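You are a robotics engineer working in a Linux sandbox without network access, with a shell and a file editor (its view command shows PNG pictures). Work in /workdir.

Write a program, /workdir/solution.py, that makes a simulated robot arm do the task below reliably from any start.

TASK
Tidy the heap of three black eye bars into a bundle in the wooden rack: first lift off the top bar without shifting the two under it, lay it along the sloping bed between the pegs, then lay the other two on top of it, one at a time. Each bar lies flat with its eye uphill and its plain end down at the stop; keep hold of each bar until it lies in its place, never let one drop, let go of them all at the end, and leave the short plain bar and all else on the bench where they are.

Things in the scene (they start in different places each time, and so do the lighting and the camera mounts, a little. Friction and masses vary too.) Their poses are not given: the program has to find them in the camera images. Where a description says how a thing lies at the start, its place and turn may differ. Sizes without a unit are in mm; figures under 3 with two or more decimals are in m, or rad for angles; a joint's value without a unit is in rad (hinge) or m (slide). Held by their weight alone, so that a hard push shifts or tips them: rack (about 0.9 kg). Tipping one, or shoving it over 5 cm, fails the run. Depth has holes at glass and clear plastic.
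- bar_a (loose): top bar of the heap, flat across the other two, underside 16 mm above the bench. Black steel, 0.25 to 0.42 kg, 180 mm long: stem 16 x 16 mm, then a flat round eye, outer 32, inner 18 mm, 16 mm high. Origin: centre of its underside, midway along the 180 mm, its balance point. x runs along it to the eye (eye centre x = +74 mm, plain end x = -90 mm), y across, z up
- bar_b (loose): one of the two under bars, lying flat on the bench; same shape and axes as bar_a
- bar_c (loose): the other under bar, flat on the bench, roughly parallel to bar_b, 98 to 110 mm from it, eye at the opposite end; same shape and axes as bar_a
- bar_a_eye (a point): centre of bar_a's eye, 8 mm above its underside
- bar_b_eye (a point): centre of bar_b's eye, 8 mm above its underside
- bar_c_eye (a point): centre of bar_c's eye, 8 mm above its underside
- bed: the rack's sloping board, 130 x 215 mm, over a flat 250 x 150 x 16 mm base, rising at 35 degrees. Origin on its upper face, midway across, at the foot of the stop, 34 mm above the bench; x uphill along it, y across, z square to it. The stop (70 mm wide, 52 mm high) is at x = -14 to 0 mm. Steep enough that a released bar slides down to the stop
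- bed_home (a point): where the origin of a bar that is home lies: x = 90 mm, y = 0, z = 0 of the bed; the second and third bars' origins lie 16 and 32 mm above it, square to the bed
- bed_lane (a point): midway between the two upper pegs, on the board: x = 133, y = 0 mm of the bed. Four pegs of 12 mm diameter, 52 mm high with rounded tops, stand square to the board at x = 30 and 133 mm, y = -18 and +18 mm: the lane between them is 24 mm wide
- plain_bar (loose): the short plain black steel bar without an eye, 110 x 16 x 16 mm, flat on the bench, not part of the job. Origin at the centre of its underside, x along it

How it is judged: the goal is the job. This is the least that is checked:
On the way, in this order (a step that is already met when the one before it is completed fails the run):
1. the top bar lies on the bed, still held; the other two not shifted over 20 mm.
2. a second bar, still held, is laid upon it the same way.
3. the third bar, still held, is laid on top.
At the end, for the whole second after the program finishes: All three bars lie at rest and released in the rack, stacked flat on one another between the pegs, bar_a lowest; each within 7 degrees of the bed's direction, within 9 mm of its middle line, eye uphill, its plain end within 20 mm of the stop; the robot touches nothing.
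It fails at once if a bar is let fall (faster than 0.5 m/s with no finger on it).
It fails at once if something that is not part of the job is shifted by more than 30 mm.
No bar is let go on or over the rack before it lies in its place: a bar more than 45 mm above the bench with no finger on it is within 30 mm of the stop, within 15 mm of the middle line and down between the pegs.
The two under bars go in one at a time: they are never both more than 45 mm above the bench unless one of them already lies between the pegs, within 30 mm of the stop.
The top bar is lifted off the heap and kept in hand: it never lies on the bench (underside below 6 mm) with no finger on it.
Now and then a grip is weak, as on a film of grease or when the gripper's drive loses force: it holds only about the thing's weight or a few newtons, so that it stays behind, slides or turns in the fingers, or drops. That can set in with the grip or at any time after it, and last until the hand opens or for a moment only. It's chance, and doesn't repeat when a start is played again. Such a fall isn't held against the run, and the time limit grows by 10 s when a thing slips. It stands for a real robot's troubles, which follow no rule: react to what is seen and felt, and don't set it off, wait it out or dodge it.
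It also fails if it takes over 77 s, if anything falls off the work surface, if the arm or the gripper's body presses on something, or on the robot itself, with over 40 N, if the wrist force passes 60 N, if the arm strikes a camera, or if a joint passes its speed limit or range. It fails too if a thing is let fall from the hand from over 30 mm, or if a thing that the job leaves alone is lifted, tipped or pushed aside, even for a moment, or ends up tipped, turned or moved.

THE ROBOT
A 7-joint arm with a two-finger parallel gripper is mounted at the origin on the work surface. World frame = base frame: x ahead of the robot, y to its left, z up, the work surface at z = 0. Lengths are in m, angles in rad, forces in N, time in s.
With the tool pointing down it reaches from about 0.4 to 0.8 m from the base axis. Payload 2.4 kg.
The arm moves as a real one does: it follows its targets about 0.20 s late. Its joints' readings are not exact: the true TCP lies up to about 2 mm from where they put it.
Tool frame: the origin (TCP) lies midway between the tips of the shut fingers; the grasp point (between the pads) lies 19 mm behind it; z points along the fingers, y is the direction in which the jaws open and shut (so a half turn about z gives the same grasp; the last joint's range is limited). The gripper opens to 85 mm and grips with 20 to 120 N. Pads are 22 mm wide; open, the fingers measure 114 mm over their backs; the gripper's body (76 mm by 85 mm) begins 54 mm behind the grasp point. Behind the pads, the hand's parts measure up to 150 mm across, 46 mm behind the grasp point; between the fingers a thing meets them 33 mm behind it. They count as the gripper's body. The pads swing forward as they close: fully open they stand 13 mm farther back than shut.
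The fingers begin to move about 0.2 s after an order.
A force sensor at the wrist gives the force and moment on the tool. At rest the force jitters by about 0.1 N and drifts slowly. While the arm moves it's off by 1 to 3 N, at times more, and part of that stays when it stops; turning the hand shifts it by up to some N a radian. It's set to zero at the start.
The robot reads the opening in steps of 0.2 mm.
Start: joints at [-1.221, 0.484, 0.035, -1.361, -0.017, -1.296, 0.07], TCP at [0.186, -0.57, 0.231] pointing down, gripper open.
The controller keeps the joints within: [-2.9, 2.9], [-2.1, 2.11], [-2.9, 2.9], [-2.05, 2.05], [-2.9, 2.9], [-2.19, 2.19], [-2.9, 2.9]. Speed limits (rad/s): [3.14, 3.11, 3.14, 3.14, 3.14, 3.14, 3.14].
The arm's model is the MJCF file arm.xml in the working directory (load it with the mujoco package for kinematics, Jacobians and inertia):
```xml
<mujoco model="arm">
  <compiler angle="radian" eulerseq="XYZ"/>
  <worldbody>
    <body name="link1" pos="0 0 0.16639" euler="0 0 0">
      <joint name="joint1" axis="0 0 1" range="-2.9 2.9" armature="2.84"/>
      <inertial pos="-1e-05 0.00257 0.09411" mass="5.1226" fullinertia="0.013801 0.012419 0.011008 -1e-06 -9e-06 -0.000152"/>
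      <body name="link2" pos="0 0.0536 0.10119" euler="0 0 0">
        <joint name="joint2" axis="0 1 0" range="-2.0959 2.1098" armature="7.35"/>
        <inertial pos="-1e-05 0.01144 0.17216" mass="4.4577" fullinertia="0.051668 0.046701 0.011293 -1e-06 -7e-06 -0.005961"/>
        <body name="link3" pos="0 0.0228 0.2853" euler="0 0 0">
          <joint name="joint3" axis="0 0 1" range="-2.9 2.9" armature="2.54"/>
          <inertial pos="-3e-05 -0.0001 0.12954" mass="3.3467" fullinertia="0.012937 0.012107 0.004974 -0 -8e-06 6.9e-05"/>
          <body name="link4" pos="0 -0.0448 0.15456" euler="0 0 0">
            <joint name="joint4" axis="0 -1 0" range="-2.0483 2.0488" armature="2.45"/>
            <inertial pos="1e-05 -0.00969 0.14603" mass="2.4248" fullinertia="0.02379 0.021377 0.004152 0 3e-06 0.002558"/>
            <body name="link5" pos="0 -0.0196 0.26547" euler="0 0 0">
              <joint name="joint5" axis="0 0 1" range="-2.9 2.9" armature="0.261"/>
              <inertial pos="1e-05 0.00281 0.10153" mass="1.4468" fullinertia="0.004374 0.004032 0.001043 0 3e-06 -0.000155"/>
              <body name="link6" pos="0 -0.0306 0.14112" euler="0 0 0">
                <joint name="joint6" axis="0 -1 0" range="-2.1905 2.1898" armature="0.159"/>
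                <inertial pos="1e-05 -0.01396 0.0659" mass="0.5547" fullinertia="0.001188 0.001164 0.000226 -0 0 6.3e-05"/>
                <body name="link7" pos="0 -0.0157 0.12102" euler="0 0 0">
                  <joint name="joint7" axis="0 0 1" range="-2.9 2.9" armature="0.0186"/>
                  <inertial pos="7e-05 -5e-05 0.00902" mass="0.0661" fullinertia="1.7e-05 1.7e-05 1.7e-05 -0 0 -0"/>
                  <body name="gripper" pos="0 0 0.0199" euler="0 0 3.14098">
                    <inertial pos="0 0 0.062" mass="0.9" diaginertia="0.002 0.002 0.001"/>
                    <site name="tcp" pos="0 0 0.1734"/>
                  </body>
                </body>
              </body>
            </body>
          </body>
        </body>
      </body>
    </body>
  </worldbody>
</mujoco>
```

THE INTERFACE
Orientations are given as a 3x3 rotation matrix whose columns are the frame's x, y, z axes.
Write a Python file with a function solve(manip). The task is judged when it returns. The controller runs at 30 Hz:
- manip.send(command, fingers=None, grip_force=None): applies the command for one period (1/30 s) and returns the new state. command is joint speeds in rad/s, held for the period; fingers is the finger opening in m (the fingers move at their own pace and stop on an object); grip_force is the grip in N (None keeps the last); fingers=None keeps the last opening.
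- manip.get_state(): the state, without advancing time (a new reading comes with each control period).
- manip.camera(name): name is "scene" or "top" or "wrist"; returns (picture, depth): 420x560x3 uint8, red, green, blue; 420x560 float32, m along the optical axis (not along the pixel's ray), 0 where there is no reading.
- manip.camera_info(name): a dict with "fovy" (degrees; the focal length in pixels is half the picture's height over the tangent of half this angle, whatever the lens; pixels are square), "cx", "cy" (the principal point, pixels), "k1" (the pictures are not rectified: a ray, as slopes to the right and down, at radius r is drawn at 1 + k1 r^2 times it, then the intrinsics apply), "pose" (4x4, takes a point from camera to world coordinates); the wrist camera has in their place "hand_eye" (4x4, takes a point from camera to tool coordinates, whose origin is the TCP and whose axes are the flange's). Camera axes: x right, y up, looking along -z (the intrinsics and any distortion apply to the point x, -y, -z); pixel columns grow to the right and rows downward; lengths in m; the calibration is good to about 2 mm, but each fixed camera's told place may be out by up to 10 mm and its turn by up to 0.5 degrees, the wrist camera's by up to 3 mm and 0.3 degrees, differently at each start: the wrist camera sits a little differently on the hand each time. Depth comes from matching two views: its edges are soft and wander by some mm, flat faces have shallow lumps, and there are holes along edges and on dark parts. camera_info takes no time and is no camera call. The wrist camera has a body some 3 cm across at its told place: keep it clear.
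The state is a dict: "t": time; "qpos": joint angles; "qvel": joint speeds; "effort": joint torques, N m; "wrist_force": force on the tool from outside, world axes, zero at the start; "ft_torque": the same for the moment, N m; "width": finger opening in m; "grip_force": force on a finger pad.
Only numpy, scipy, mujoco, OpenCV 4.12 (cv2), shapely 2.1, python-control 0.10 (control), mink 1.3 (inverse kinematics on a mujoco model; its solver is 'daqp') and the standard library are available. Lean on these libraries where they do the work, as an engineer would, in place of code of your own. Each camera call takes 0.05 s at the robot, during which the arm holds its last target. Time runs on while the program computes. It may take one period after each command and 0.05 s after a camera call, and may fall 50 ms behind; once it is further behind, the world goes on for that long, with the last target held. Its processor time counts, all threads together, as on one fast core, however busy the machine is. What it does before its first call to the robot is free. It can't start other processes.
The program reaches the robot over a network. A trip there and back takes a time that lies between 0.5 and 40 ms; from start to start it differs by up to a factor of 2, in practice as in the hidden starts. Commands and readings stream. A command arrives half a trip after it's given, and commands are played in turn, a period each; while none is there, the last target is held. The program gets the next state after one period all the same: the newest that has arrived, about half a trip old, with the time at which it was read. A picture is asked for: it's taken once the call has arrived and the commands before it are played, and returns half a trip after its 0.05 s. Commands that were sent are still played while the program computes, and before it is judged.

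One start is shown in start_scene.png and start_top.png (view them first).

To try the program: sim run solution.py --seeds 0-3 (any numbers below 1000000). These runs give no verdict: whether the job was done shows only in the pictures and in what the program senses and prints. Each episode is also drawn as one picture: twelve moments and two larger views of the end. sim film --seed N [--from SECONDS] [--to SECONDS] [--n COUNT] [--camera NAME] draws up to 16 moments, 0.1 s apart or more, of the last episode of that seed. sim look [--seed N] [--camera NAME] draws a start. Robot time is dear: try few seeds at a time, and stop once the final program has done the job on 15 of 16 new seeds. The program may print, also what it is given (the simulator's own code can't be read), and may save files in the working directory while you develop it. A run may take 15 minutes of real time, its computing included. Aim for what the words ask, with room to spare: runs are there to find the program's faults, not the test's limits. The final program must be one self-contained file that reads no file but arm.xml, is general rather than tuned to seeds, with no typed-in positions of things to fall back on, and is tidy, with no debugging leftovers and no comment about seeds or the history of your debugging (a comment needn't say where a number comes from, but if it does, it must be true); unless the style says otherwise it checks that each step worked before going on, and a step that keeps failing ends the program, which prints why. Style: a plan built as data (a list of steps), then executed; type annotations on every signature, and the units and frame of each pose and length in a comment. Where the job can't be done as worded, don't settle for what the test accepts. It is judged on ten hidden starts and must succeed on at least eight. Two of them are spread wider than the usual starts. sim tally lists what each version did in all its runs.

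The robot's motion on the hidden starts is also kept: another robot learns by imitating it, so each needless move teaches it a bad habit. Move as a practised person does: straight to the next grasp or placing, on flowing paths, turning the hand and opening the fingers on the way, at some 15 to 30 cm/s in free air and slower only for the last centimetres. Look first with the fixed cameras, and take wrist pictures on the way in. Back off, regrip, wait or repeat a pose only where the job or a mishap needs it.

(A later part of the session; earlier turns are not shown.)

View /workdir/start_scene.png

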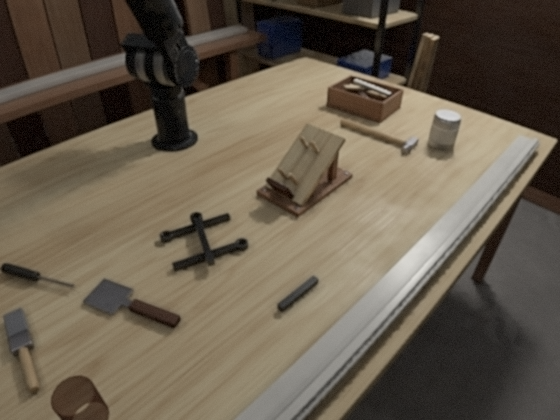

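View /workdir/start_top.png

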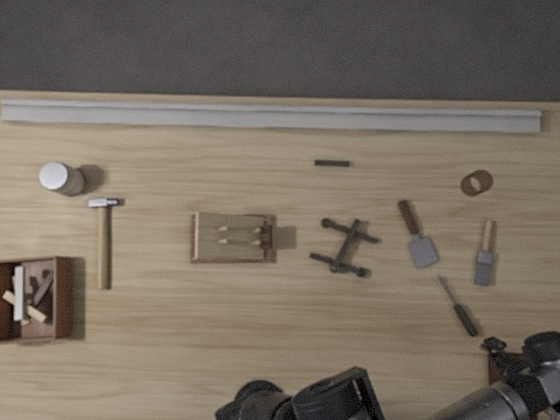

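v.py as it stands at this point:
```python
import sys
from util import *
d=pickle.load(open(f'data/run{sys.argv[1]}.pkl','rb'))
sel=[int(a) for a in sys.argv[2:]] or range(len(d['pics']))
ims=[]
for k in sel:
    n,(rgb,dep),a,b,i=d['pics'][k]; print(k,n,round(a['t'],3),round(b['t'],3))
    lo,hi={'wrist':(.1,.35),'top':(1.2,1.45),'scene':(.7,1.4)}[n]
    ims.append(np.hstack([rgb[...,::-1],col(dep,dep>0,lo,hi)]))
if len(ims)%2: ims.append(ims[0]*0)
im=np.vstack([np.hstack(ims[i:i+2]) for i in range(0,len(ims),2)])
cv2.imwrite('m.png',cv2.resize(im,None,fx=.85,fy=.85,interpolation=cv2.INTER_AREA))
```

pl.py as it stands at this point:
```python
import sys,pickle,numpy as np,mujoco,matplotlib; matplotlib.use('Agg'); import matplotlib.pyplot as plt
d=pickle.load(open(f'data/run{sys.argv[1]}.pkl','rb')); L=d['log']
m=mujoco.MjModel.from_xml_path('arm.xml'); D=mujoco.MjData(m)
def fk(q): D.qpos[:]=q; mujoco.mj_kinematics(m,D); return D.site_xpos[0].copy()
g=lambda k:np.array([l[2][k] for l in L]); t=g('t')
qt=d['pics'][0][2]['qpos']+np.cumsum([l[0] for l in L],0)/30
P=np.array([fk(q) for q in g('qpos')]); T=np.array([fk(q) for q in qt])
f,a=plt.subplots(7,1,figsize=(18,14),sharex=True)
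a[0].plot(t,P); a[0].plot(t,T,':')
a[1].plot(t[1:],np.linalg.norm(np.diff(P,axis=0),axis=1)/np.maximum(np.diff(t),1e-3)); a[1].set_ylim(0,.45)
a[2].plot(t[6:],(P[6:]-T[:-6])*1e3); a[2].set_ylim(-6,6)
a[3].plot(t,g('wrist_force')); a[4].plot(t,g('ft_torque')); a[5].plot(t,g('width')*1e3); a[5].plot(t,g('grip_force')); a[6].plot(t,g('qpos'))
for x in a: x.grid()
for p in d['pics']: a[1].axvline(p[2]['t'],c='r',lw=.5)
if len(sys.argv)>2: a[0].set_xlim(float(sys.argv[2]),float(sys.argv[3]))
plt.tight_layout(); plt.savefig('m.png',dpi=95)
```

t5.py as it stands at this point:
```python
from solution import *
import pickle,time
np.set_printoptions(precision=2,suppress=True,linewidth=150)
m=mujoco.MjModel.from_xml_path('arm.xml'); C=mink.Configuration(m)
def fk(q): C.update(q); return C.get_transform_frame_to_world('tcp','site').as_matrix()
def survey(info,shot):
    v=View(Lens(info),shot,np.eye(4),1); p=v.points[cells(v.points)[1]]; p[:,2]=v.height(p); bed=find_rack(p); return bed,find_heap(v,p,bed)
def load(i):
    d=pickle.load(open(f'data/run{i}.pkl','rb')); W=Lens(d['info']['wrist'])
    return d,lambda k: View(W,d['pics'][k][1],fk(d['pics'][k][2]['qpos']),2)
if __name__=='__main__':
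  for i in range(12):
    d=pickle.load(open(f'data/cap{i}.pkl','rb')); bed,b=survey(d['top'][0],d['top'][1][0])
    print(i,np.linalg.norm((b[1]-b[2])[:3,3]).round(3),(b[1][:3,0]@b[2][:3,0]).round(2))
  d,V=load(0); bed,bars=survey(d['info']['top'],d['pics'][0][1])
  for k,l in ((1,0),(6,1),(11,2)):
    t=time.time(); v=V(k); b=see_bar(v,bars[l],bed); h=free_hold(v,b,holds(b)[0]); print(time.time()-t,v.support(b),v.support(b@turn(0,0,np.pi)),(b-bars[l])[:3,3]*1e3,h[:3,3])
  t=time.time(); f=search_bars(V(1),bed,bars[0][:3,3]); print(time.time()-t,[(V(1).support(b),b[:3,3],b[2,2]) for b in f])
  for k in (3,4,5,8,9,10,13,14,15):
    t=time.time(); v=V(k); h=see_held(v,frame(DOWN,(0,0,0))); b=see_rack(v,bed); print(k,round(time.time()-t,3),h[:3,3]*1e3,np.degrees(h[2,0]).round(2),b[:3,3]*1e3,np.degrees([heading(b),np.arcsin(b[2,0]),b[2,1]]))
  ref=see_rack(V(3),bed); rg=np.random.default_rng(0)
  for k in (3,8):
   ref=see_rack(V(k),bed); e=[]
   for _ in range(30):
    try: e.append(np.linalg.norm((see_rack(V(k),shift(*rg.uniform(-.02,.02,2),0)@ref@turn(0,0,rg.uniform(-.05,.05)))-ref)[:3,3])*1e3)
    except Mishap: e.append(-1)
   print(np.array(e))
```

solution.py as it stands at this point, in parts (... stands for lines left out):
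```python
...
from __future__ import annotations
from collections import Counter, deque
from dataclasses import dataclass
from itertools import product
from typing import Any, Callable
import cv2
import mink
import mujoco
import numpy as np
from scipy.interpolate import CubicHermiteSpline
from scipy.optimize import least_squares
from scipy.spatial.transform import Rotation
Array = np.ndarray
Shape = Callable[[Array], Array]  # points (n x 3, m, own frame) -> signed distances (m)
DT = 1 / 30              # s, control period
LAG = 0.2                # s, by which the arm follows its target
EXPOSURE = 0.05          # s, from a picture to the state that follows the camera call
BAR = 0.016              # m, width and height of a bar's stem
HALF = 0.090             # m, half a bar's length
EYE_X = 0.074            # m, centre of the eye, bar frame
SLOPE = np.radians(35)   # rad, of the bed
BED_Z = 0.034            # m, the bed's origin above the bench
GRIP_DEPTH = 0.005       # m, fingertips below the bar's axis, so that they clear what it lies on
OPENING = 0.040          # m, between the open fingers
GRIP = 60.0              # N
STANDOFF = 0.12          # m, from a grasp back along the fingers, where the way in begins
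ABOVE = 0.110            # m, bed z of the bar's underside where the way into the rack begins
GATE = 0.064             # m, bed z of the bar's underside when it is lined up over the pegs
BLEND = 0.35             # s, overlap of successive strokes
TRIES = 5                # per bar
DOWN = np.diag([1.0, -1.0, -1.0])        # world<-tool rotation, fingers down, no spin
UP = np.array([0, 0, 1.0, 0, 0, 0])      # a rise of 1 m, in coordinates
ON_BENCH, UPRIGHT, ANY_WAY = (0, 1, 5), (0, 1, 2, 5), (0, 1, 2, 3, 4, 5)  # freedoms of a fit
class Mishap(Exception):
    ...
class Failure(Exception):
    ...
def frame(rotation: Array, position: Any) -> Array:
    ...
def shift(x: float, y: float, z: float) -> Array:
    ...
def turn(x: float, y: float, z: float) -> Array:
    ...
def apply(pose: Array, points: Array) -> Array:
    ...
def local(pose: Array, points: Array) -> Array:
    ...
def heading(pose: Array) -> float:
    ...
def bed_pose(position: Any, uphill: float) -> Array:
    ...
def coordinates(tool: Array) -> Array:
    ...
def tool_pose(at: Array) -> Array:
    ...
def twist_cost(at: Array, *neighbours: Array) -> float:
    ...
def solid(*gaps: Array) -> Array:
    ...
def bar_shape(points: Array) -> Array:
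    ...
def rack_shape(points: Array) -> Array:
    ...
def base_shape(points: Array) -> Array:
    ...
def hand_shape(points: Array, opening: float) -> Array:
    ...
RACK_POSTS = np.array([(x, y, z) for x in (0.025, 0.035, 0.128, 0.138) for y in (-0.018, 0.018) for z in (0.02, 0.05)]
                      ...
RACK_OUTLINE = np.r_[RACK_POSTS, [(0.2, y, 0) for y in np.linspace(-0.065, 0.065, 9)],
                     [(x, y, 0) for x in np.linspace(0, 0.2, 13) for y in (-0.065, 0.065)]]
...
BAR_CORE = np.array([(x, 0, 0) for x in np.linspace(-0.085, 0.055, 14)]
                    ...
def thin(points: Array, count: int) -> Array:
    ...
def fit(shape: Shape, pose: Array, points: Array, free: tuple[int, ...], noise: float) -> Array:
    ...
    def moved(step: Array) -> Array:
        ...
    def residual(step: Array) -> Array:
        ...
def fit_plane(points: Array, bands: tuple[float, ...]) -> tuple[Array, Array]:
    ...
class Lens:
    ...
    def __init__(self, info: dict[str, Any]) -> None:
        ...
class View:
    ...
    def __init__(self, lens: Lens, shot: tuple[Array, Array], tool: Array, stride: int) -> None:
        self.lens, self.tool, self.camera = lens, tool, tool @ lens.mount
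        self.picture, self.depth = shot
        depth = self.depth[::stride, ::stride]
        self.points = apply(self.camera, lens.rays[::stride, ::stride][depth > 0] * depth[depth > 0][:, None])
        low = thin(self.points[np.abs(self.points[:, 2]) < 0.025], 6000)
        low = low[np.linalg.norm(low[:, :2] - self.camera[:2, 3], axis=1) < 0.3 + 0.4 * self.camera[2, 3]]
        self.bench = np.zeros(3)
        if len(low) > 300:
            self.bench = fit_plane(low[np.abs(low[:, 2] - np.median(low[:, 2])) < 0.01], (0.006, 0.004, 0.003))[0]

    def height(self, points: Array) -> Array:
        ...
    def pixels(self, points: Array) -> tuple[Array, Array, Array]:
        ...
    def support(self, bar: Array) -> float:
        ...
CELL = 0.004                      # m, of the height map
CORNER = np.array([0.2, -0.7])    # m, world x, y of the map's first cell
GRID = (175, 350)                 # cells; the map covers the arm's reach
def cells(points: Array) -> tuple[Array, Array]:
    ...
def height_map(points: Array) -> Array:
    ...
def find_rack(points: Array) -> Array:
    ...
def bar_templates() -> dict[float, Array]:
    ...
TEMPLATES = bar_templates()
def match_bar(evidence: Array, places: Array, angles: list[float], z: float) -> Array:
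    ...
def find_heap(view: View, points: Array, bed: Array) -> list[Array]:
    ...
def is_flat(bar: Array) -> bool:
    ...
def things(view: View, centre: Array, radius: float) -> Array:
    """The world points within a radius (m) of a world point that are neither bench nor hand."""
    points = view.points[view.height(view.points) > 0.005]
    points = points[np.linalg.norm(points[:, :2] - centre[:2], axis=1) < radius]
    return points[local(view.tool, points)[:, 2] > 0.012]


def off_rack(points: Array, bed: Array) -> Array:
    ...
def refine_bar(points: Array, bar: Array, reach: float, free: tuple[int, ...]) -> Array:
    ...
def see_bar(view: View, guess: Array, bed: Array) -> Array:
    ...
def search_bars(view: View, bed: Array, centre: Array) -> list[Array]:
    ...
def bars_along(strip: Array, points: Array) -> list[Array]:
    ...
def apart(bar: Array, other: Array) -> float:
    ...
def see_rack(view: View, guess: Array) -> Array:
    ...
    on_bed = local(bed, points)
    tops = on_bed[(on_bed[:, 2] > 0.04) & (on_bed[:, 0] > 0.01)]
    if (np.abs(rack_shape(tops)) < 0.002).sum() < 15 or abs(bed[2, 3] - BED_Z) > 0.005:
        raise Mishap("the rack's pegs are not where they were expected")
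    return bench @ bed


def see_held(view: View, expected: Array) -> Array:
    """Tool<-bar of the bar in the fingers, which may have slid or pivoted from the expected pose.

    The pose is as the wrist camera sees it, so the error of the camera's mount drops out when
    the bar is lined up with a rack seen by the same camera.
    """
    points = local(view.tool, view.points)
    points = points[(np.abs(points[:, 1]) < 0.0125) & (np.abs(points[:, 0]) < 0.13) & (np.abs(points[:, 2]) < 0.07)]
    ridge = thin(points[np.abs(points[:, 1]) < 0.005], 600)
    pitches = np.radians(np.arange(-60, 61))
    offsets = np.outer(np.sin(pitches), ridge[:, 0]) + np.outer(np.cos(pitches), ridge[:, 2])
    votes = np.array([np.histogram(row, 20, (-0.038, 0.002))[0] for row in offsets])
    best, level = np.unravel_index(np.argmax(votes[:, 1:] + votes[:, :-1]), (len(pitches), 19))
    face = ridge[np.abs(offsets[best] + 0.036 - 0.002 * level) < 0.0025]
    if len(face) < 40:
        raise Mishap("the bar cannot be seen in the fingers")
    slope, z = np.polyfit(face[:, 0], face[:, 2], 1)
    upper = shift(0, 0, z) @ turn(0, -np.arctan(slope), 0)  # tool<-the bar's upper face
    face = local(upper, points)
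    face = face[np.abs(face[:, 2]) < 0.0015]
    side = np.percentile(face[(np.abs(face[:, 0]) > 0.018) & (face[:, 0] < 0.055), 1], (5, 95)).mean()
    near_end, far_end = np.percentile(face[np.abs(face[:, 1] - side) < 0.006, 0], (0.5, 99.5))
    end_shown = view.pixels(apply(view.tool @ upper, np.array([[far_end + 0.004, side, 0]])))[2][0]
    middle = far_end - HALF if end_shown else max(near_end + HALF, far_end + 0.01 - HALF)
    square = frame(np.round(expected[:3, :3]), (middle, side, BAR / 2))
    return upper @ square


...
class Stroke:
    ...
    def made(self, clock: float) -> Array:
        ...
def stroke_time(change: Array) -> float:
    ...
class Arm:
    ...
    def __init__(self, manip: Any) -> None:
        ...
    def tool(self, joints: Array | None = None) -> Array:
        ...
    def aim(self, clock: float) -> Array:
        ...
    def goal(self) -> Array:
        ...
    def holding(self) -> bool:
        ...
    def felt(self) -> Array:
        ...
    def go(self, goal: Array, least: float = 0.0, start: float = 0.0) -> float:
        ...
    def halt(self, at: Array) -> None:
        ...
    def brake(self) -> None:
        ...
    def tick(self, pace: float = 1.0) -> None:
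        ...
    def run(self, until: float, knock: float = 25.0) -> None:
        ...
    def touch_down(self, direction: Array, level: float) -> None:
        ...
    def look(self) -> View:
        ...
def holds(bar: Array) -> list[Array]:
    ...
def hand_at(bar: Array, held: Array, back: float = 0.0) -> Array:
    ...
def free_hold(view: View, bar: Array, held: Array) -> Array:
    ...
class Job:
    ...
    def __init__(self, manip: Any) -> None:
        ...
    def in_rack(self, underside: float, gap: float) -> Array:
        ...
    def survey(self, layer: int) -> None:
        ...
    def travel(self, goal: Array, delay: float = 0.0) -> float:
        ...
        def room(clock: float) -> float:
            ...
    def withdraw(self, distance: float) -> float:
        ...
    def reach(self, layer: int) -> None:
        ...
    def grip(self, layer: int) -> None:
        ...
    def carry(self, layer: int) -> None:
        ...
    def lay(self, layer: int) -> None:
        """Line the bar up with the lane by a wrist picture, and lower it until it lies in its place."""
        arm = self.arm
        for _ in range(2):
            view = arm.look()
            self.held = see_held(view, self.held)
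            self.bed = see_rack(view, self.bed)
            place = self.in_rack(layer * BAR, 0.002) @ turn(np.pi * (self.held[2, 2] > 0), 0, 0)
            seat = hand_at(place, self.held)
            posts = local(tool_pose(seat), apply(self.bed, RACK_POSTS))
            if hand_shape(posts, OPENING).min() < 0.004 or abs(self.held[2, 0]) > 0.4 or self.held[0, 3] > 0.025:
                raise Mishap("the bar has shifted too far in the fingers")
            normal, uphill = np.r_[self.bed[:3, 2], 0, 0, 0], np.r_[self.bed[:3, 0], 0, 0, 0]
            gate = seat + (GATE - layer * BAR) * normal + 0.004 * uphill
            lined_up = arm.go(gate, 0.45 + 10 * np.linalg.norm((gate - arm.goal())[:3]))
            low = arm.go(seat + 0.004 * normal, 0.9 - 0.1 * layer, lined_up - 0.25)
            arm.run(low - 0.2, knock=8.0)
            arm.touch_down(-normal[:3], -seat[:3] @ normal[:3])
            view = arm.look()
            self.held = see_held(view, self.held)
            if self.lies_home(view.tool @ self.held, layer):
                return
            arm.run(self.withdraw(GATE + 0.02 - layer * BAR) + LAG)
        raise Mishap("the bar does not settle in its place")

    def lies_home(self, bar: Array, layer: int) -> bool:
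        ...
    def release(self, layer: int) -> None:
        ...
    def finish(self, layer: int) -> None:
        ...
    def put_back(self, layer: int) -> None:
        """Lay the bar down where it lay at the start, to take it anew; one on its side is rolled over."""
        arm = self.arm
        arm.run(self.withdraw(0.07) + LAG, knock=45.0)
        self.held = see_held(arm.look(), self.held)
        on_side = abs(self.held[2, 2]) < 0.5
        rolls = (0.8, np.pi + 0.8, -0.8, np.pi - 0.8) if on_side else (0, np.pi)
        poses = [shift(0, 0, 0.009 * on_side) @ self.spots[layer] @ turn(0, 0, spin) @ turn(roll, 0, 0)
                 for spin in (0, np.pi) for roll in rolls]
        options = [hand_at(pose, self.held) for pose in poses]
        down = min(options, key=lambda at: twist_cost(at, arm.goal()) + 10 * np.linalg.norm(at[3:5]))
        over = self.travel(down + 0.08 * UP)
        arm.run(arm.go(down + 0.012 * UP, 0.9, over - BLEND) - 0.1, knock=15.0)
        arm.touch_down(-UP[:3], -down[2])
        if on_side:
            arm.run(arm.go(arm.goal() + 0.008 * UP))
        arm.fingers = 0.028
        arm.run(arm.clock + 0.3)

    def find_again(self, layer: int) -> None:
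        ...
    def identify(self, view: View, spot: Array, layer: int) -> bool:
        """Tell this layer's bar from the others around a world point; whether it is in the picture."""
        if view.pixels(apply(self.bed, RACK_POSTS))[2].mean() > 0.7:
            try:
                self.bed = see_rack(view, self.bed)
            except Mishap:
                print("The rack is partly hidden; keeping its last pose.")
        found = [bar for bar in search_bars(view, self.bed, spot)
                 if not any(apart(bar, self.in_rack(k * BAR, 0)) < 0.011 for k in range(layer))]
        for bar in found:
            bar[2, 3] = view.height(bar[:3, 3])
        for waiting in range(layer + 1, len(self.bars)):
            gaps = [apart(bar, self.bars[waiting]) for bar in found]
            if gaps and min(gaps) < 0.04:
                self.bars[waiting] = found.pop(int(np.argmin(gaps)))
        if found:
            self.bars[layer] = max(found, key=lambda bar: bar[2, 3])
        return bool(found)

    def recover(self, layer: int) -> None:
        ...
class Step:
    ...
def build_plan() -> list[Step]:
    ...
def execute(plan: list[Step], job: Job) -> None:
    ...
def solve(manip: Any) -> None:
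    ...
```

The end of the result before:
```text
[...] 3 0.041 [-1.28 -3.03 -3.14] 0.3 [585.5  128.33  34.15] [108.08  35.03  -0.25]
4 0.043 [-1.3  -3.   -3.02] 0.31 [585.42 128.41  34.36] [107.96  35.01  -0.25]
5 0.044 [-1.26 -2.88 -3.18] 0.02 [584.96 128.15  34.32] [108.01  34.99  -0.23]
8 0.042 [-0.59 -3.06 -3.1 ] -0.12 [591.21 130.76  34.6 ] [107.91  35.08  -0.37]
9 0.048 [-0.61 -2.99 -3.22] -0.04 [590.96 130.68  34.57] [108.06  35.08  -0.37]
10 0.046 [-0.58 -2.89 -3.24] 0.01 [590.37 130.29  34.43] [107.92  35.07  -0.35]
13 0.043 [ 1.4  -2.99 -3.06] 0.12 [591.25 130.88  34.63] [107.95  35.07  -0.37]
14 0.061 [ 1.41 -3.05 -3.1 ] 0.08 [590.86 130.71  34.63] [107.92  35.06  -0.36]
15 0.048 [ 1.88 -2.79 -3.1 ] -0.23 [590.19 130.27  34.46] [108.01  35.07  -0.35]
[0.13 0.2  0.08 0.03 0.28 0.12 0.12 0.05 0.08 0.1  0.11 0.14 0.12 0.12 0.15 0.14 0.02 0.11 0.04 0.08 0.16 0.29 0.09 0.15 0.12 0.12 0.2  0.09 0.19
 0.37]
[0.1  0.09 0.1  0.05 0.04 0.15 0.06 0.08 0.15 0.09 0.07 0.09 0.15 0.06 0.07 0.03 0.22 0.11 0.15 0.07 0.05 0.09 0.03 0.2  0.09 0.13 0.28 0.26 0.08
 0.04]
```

```bash
cd /workdir; sim run dev.py --seeds 0-3
```

```text
seed 0: ran (24.0 s, 0.14 s of it while the program computed)
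  peaks (forces smoothed over 0.04 s; joint_speed as a share of its limit): {'wrist_N': 15.92, 'joint_speed': 0.69}
  printed:
      7.9 home0 [ 2.7 -0.4  0.3] ang 0.1 held [-0.6  0.  -3.8] p 0.2 pic 3
      8.6 home0 [ 1.  -0.6  0.2] ang 0.0 held [-0.6  0.  -3.8] p 0.2 pic 4
      15.3 home1 [ 3.2 -0.9  0.1] ang 0.2 held [-0.7 -0.1 -4. ] p 0.6 pic 7
      16.0 home1 [ 0.8 -1.2  0.1] ang 0.0 held [-0.7 -0.1 -4. ] p 0.6 pic 8
      21.5 home2 [ 2.6 -0.7  0.2] ang 0.1 held [-2.  -0.2 -3.7] p 0.1 pic 11
      22.2 home2 [ 0.7 -1.2 -1.7] ang 0.0 held [-2.  -0.2 -3.7] p 0.1 pic 12
    The three bars lie stacked in the rack.
    saved 1
seed 1: ran (25.17 s, 0.17 s of it while the program computed)
  peaks (forces smoothed over 0.04 s; joint_speed as a share of its limit): {'wrist_N': 16.86, 'joint_speed': 0.64}
  printed:
      9.2 home0 [ 2.6 -0.6 -0.1] ang 0.2 held [-0.9 -2.8 -3.7] p 0.5 pic 3
      9.9 home0 [ 1. -1. -0.] ang 0.0 held [-0.9 -2.8 -3.7] p 0.5 pic 4
      15.7 home1 [ 2.3 -0.7 -0.1] ang 0.1 held [-1.3 -2.8 -3.6] p 0.1 pic 7
      16.3 home1 [ 0.2 -1.2 -0.1] ang 0.0 held [-1.3 -2.8 -3.6] p 0.1 pic 8
      22.7 home2 [-0.3 -0.6 -0.1] ang 0.2 held [ 4.  -2.8 -3.7] p -0.1 pic 11
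      23.4 home2 [ 0.9 -1.3 -2.6] ang 0.0 held [ 4.  -2.8 -3.7] p -0.1 pic 12
    The three bars lie stacked in the rack.
    saved 2
seed 2: ran (27.94 s, 0.15 s of it while the program computed)
  peaks (forces smoothed over 0.04 s; joint_speed as a share of its limit): {'wrist_N': 17.23, 'joint_speed': 0.55}
  printed:
      8.2 home0 [ 2.7 -0.8 -0.3] ang 0.3 held [-12.4  -0.5  -3.4] p 0.4 pic 3
      8.9 home0 [ 0.2 -1.8 -0.3] ang 0.0 held [-12.4  -0.5  -3.4] p 0.4 pic 4
      16.6 home1 [ 2.8 -0.6 -0.2] ang 0.1 held [-1.3 -0.4 -3.4] p 0.3 pic 7
      17.3 home1 [ 0.3 -1.2 -0.2] ang 0.0 held [-1.3 -0.4 -3.4] p 0.3 pic 8
      25.5 home2 [ 0.4 -0.5 -0.2] ang 0.2 held [ 2.8 -0.5 -3.2] p 0.2 pic 11
      26.1 home2 [ 0.5 -0.7 -1.3] ang 0.0 held [ 2.8 -0.5 -3.2] p 0.2 pic 12
    The three bars lie stacked in the rack.
    saved 3
seed 3: ran (36.82 s, 0.71 s of it while the program computed)
  peaks (forces smoothed over 0.04 s; joint_speed as a share of its limit): {'wrist_N': 17.54, 'joint_speed': 0.63}
  printed:
      7.9 home0 [ 2.4 -0.9  0.4] ang 0.2 held [-3.4 -0.8 -4.2] p 0.4 pic 3
      8.6 home0 [ 1.2 -1.2  0.3] ang 0.0 held [-3.4 -0.8 -4.2] p 0.4 pic 4
      15.5 home1 [ 2.4 -0.8  0.4] ang 0.2 held [-11.6  -0.8  -4.2] p 0.3 pic 7
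      16.1 home1 [ 1.1 -1.2  0.3] ang 0.0 held [-11.6  -0.8  -4.2] p 0.3 pic 8
      23.6 home2 [-1.  -0.7  0.2] ang 0.5 held [-6.  -0.8 -4.3] p 0.5 pic 11
    24.6 s, bar 3, release: the bar did not stay in its place.
      31.6 home2 [-13.5  -0.7   0.4] ang 0.7 held [-1.9 -0.8 -3.8] p 0.8 pic 16
      34.3 home2 [-4.9 -0.7  0.2] ang 0.7 held [-10.7  -0.8  -3.6] p 0.8 pic 18
      35.0 home2 [ 1.5 -1.2 -2.4] ang 0.0 held [-10.7  -0.8  -3.6] p 0.8 pic 19
    The three bars lie stacked in the rack.
    saved 4
seed 0 drawn, picture: /workdir/pics/film_17_0.png
seed 1 drawn, picture: /workdir/pics/film_17_1.png
seed 2 drawn, picture: /workdir/pics/film_17_2.png
seed 3 drawn, picture: /workdir/pics/film_17_3.png
4 run
```

```bash
cd /workdir; python v.py 4 5 6 10 11 12 14 15 16 18 19; cp m.png m2.png; python pl.py 4
```

View /workdir/m2.png

View /workdir/m.png

```text
5 wrist 10.408 10.458
6 wrist 13.825 13.875
10 wrist 22.067 22.117
11 wrist 23.517 23.567
12 wrist 24.2 24.25
14 wrist 27.917 27.967
15 wrist 30.133 30.183
16 wrist 31.583 31.633
18 wrist 34.283 34.333
19 wrist 34.967 35.017
```

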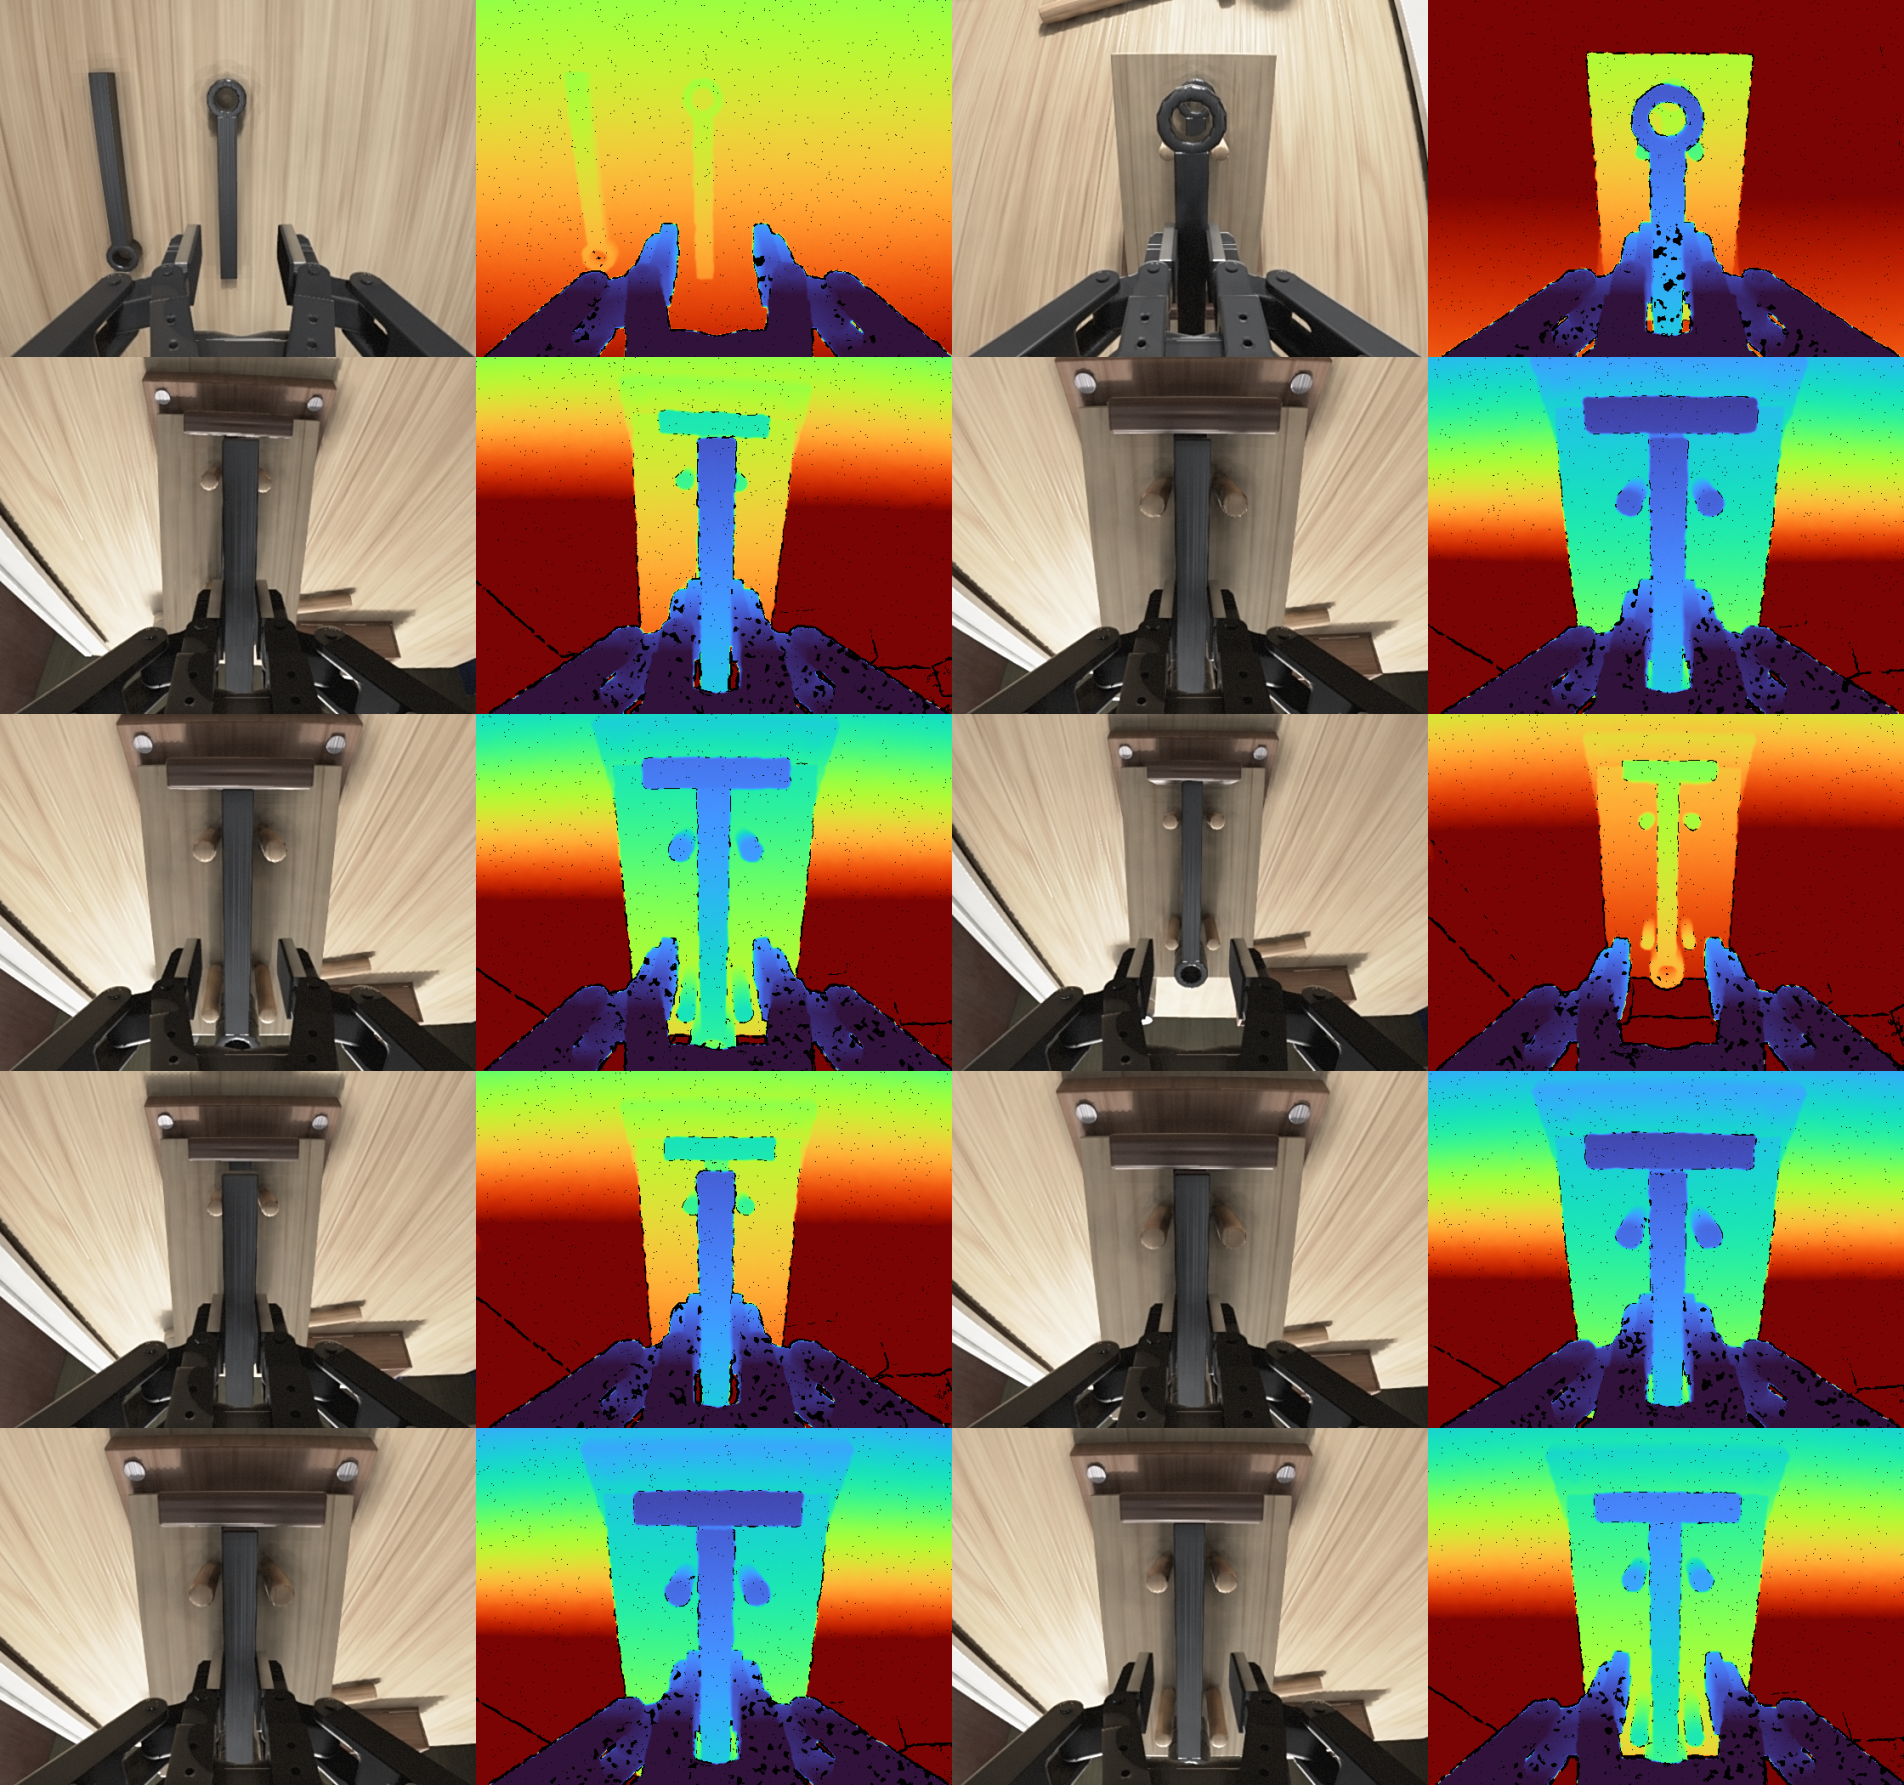

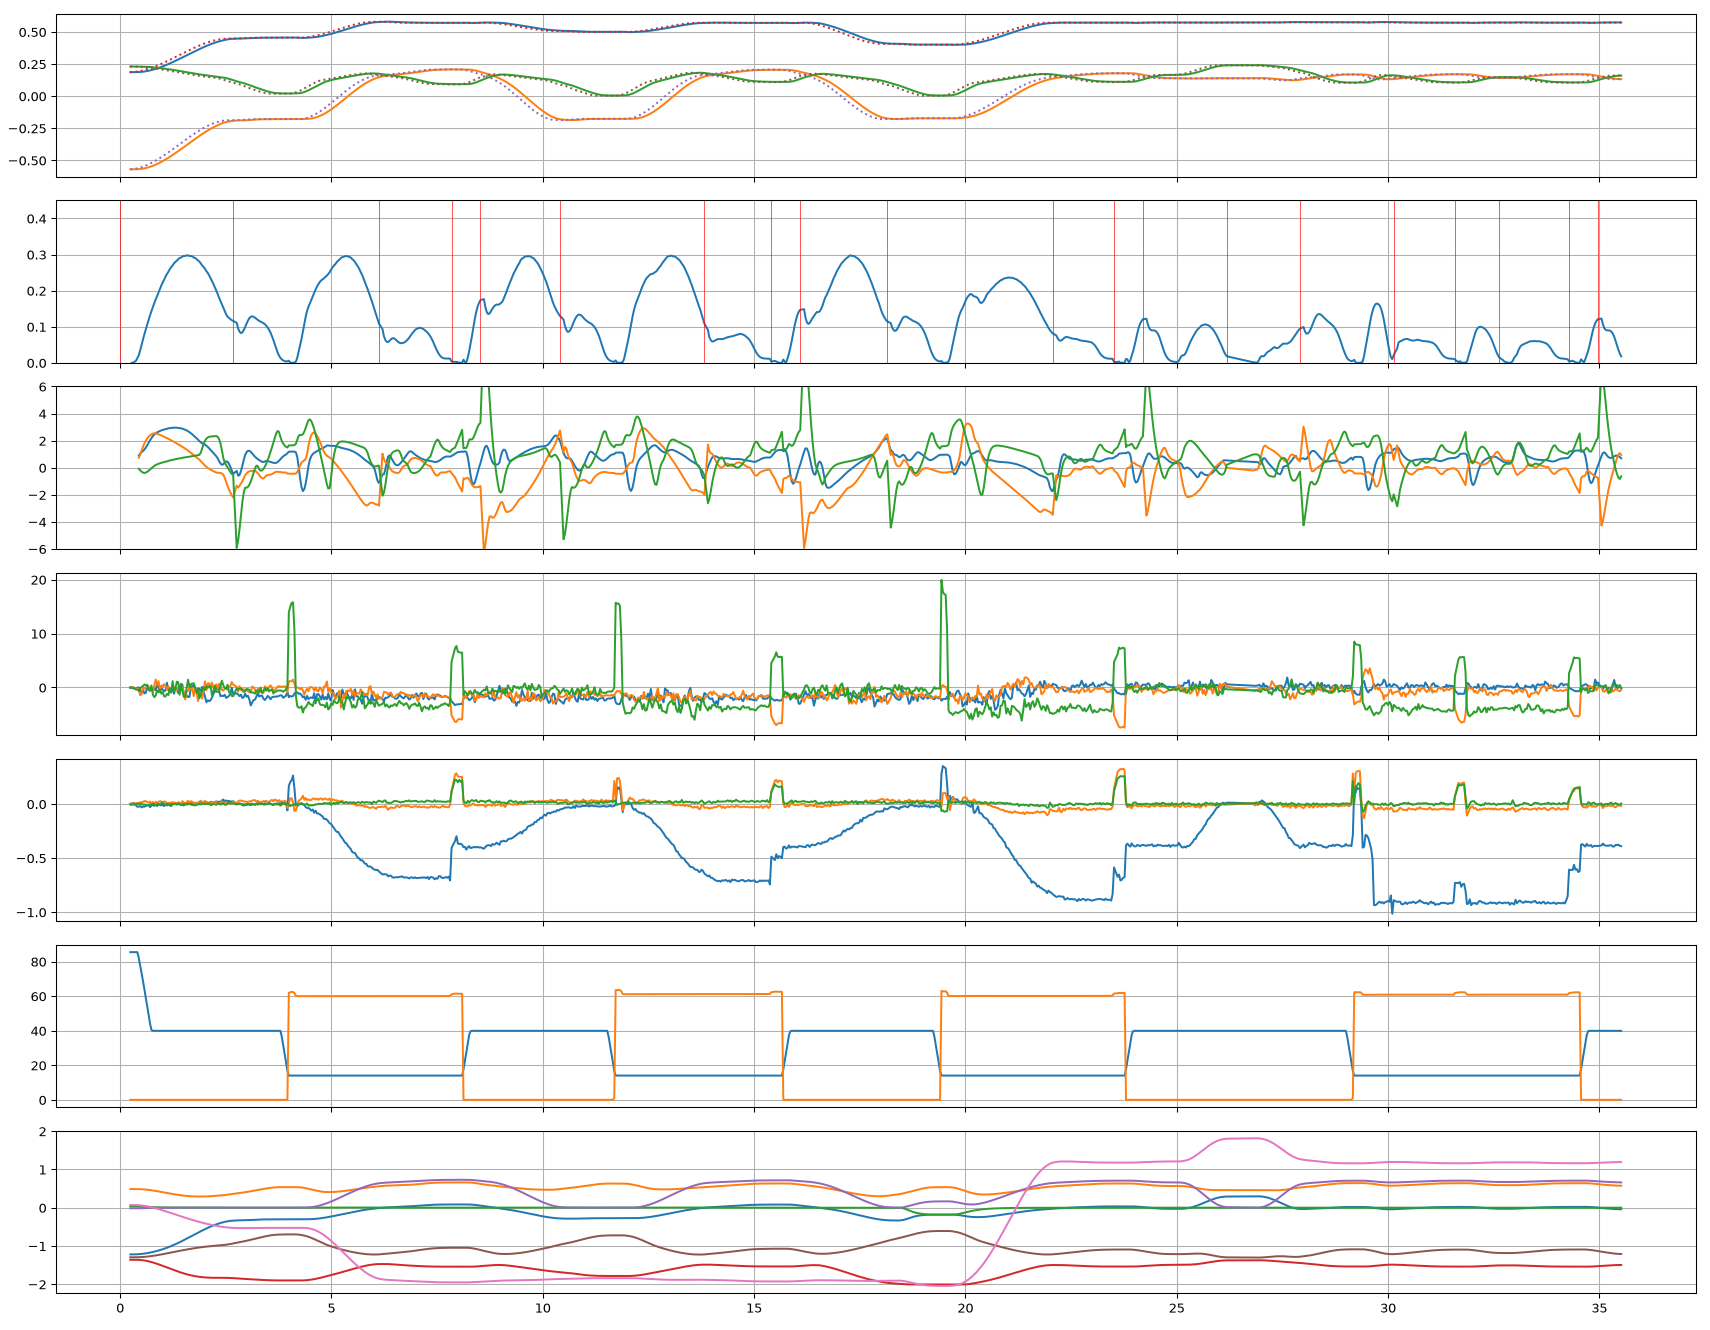

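```bash
cd /workdir; cat > t6.py <<'E'
from t5 import *
import sys
for i in map(int,sys.argv[1:]):
  d,V=load(i)
  ev=d['ev']
  for e,n in zip(ev,ev[1:]):
    if e[0]=='reach' and n[0]=='grip':
        v=V(e[2]); g=e[5][e[1]]; b=see_bar(v,g,e[4]); b2=see_bar(v,b,e[4]); b3=see_bar(v,b2,e[4])
        print(i,e[1],'guess',local(b3,g[:3,3])*1e3,'fit',local(b3,b[:3,3])*1e3,local(b3,b2[:3,3])*1e3,'sup %.2f'%v.support(b),'held',n[6][:3,3]*1e3, free_hold(v,b,holds(b)[0])[0,3].round(3))
E
python t6.py 1 2 3 4
```

```text
1 0 guess [-2.04  1.1  -0.42] fit [ 0.13 -0.04  0.  ] [ 0. -0. -0.] sup 1.00 held [ 0.  0. -5.] 0.0
1 1 guess [-3.39 -0.06 -0.47] fit [ 0.05 -0.03 -0.04] [-0. -0. -0.] sup 1.00 held [ 0.  0. -5.] 0.0
1 2 guess [ 5.37 -0.53 -0.31] fit [ 0.11  0.1  -0.01] [-0.02 -0.08  0.04] sup 1.00 held [ 0.  0. -5.] 0.0
2 0 guess [-11.07  -4.36  -0.49] fit [-0.21 -0.02  0.01] [ 0.  0. -0.] sup 0.96 held [ 0.  0. -5.] 0.0
2 1 guess [-5.51 -0.53 -0.59] fit [-0.15  0.06 -0.  ] [-0.06 -0.07 -0.04] sup 1.00 held [ 0.  0. -5.] 0.0
2 2 guess [ 4.44  8.01 -0.33] fit [0.   0.24 0.01] [-0.15  0.01  0.  ] sup 0.92 held [ 0.  0. -5.] 0.0
3 0 guess [ 3.89  3.83 -0.1 ] fit [ 0.    0.02 -0.  ] [-0.  0. -0.] sup 0.92 held [-10.   0.  -5.] -0.01
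3 1 guess [-4.81 -2.   -0.15] fit [-0.07  0.28  0.07] [-0.05  0.03  0.03] sup 0.96 held [ 0.  0. -5.] 0.0
3 2 guess [ 2.15  0.62 -0.02] fit [ 0.   -0.01 -0.  ] [-0. -0. -0.] sup 1.00 held [ 0.  0. -5.] 0.0
4 0 guess [-8.49 -7.5  -0.51] fit [ 0.09 -0.02 -0.02] [-0.01 -0.35  0.03] sup 1.00 held [ 0.  0. -5.] 0.0
4 1 guess [ 0.34 -7.2  -0.46] fit [ 0.03 -0.01 -0.03] [ 0. -0.  0.] sup 1.00 held [-10.   0.  -5.] -0.01
4 2 guess [-3.81  6.67 -0.46] fit [ 0.06 -0.06 -0.01] [ 0. -0. -0.] sup 0.96 held [-10.   0.  -5.] 0.01
4 2 guess [ 1.4   0.9  -0.78] fit [ 0.02 -0.    0.  ] [-0.  0. -0.] sup 0.92 held [-20.   0.  -5.] 0.02
```

```bash
cd /workdir; cat > rp.py <<'E'
class Ed:
    def __enter__(s): s.s=open('solution.py').read(); return s
    def __call__(s,a,b):
        assert s.s.count(a)==1,(s.s.count(a),a)
        s.s=s.s.replace(a,b)
    def between(s,a,b,new):
        i=s.s.index(a); j=s.s.index(b,i); s.s=s.s[:i]+new+s.s[j:]
    def __exit__(s,t,*a):
        if t is None: open('solution.py','w').write(s.s)
E
python - <<'E'
from rp import Ed
with Ed() as r:
    r("""        depth = self.depth[::stride, ::stride]
        self.points = apply(self.camera, lens.rays[::stride, ::stride][depth > 0] * depth[depth > 0][:, None])
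""","""        jump = cv2.dilate(self.depth, None) - cv2.erode(np.where(self.depth > 0, self.depth, np.float32(9)), None)
        sound = (self.depth > 0) & (jump < 0.07 * self.depth)  # across a big jump, readings hang in mid-air
        rays, depth, sound = (image[::stride, ::stride] for image in (lens.rays, self.depth, sound))
        self.points = apply(self.camera, rays[sound] * depth[sound][:, None])
""")
    r("""    return points[local(view.tool, points)[:, 2] > 0.012]""","""    return points[hand_shape(local(view.tool, points), OPENING) > 0.008]""")
    r("def see_held(view: View, expected: Array) -> Array:","def see_held(view: View, expected: Array, bed: Array) -> Array:")
    r("""    points = local(view.tool, view.points)
    points = points[(np.abs(points[:, 1]) < 0.0125) & (np.abs(points[:, 0]) < 0.13) & (np.abs(points[:, 2]) < 0.07)]
""","""    points = local(view.tool, view.points)
    points = points[(np.abs(points) < (0.13, 0.0125, 0.07)).all(1)]
    x, y, z = local(bed, apply(view.tool, points)).T
    points = points[solid(np.abs(x + 0.012) - 0.013, np.abs(y) - 0.04, z - 0.056) > 0]  # all but the stop
""")
    r.s=r.s.replace("see_held(view, self.held)","see_held(view, self.held, self.bed)").replace("see_held(arm.look(), self.held)","see_held(arm.look(), self.held, self.bed)")
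    r("""            self.held = see_held(view, self.held, self.bed)
            self.bed = see_rack(view, self.bed)
""","""            self.bed = see_rack(view, self.bed)
            self.held = see_held(view, self.held, self.bed)
""")
E
cat >> t6.py <<'E'
  bed=None
  for e,n in zip(ev,ev[1:]+[None]):
    if e[0]=='lay':
        for k in range(e[2],n[2]):
            v=V(k); bed=see_rack(v,e[4]); h=see_held(v,e[6],bed); print('   ',k,h[:3,3]*1e3,np.degrees(h[2,0]).round(1),bed[:3,3]*1e3,np.degrees(heading(bed)).round(2))
    if e[0]=='release':
        v=V(e[2]); home=e[4]@shift(.09,0,.008+.016*e[1]); b=refine_bar(off_rack(things(v,home[:3,3],.1),e[4]),home,.005,(0,1,2)); print('    rel',local(home,b[:3,3])*1e3,v.support(b))
E
sed -i 's/frame(DOWN,(0,0,0))); b/frame(DOWN,(0,0,0)),bed); b/' t5.py
python t6.py 3 4;python t5.py | head -16
```

```text
3 0 guess [ 4.56  3.98 -0.09] fit [-0. -0.  0.] [-0. -0. -0.] sup 0.96 held [-10.   0.  -5.] 0.0
3 1 guess [-4.81 -2.   -0.15] fit [-0.07  0.28  0.07] [-0.05  0.03  0.03] sup 0.96 held [ 0.  0. -5.] 0.0
3 2 guess [ 2.15  0.62 -0.02] fit [ 0. -0. -0.] [ 0. -0. -0.] sup 1.00 held [ 0.  0. -5.] 0.0
    2 [-12.99  -0.51  -3.28] -0.0 [594.99 128.42  34.01] 73.34
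    3 [-12.41  -0.53  -3.39] 0.3 [593.51 128.14  33.35] 73.22
    rel [ 0.32 -1.66 -0.25] 0.9230769230769231
    6 [-1.26 -0.55 -3.35] 0.3 [595.5  130.05  35.45] 73.38
    7 [-1.26 -0.4  -3.41] 0.4 [595.02 129.51  34.74] 73.28
    rel [ 0.32 -1.02 -1.46] 1.0
    10 [ 0.7  -0.51 -3.23] -0.0 [595.26 129.57  34.95] 73.33
    11 [ 0.73 -0.44 -3.23] 0.0 [595.   129.59  34.77] 73.38
    rel [ 0.4  -0.96 -0.21] 1.0
4 0 guess [-7.61 -7.39 -0.48] fit [0.09 0.07 0.06] [ 0. -0. -0.] sup 1.00 held [ 0.  0. -5.] 0.0
4 1 guess [ 0.34 -7.2  -0.46] fit [ 0.03 -0.01 -0.03] [-0. -0. -0.] sup 1.00 held [-10.   0.  -5.] 0.0
4 2 guess [-3.81  6.67 -0.46] fit [ 0.06 -0.06 -0.01] [ 0.  0. -0.] sup 0.96 held [-10.   0.  -5.] 0.0
4 2 guess [ 1.41  1.46 -0.82] fit [ 0.02  0.01 -0.  ] [ 0. -0.  0.] sup 0.88 held [-20.   0.  -5.] 0.0
    2 [-3.34 -0.88 -4.11] 0.1 [573.37 131.44  34.85] 93.2
    3 [-3.36 -0.79 -4.23] 0.4 [572.49 131.25  35.35] 93.03
    rel [ 1.14 -1.24  0.31] 0.9230769230769231
    6 [-11.57  -0.89  -4.1 ] 0.1 [572.37 131.44  34.96] 93.18
    7 [-11.61  -0.88  -4.16] 0.3 [572.35 131.21  35.27] 93.03
    rel [ 1.1  -1.49 -0.98] 0.9230769230769231
    10 [-9.48 -0.72 -4.32] 0.1 [574.38 130.3   34.11] 93.03
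    11 [-9.47 -0.77 -4.38] 0.0 [574.35 129.89  34.12] 93.28
    rel [ 0.86 -1.14  0.21] 0.8076923076923077
    15 [-17.94  -0.93  -3.62] 0.2 [574.48 130.1   34.03] 93.14
    16 [-17.96  -0.77  -3.73] 0.0 [574.46 129.74  34.12] 93.21
    17 [-17.94  -0.87  -3.62] 0.2 [574.36 130.03  34.12] 93.14
    18 [-17.93  -0.79  -3.65] 0.1 [574.4  129.65  34.01] 93.2
    rel [ 1.59 -1.18  0.18] 0.7307692307692307
0 0.105 -0.99
1 0.1 -1.0
2 0.108 -1.0
3 0.097 -1.0
4 0.108 -1.0
5 0.099 -0.99
6 0.112 -0.99
7 0.103 -0.99
8 0.101 -1.0
9 0.105 -0.99
10 0.112 -0.99
11 0.105 -0.99
0.057737112045288086 1.0 -0.07692307692307698 [ 7.59 -8.28  0.44] [ 0.    0.   -0.01]
0.05258893966674805 1.0 -0.11538461538461542 [  2.68 -11.33   0.55] [ 0.    0.   -0.01]
0.05889081954956055 1.0 -0.11538461538461542 [  6.26 -17.88   0.4 ] [ 0.    0.   -0.01]
1.458583116531372 [(0.9230769230769231, array([ 0.54, -0.06,  0.01]), np.float64(0.9998145865863945)), (0.8846153846153846, array([ 0.57, -0.15,  0.01]), np.float64(0.999968919959535)), (1.0, array([ 0.56, -0.11,  0.02]), np.float64(0.9999914094629404))]
```

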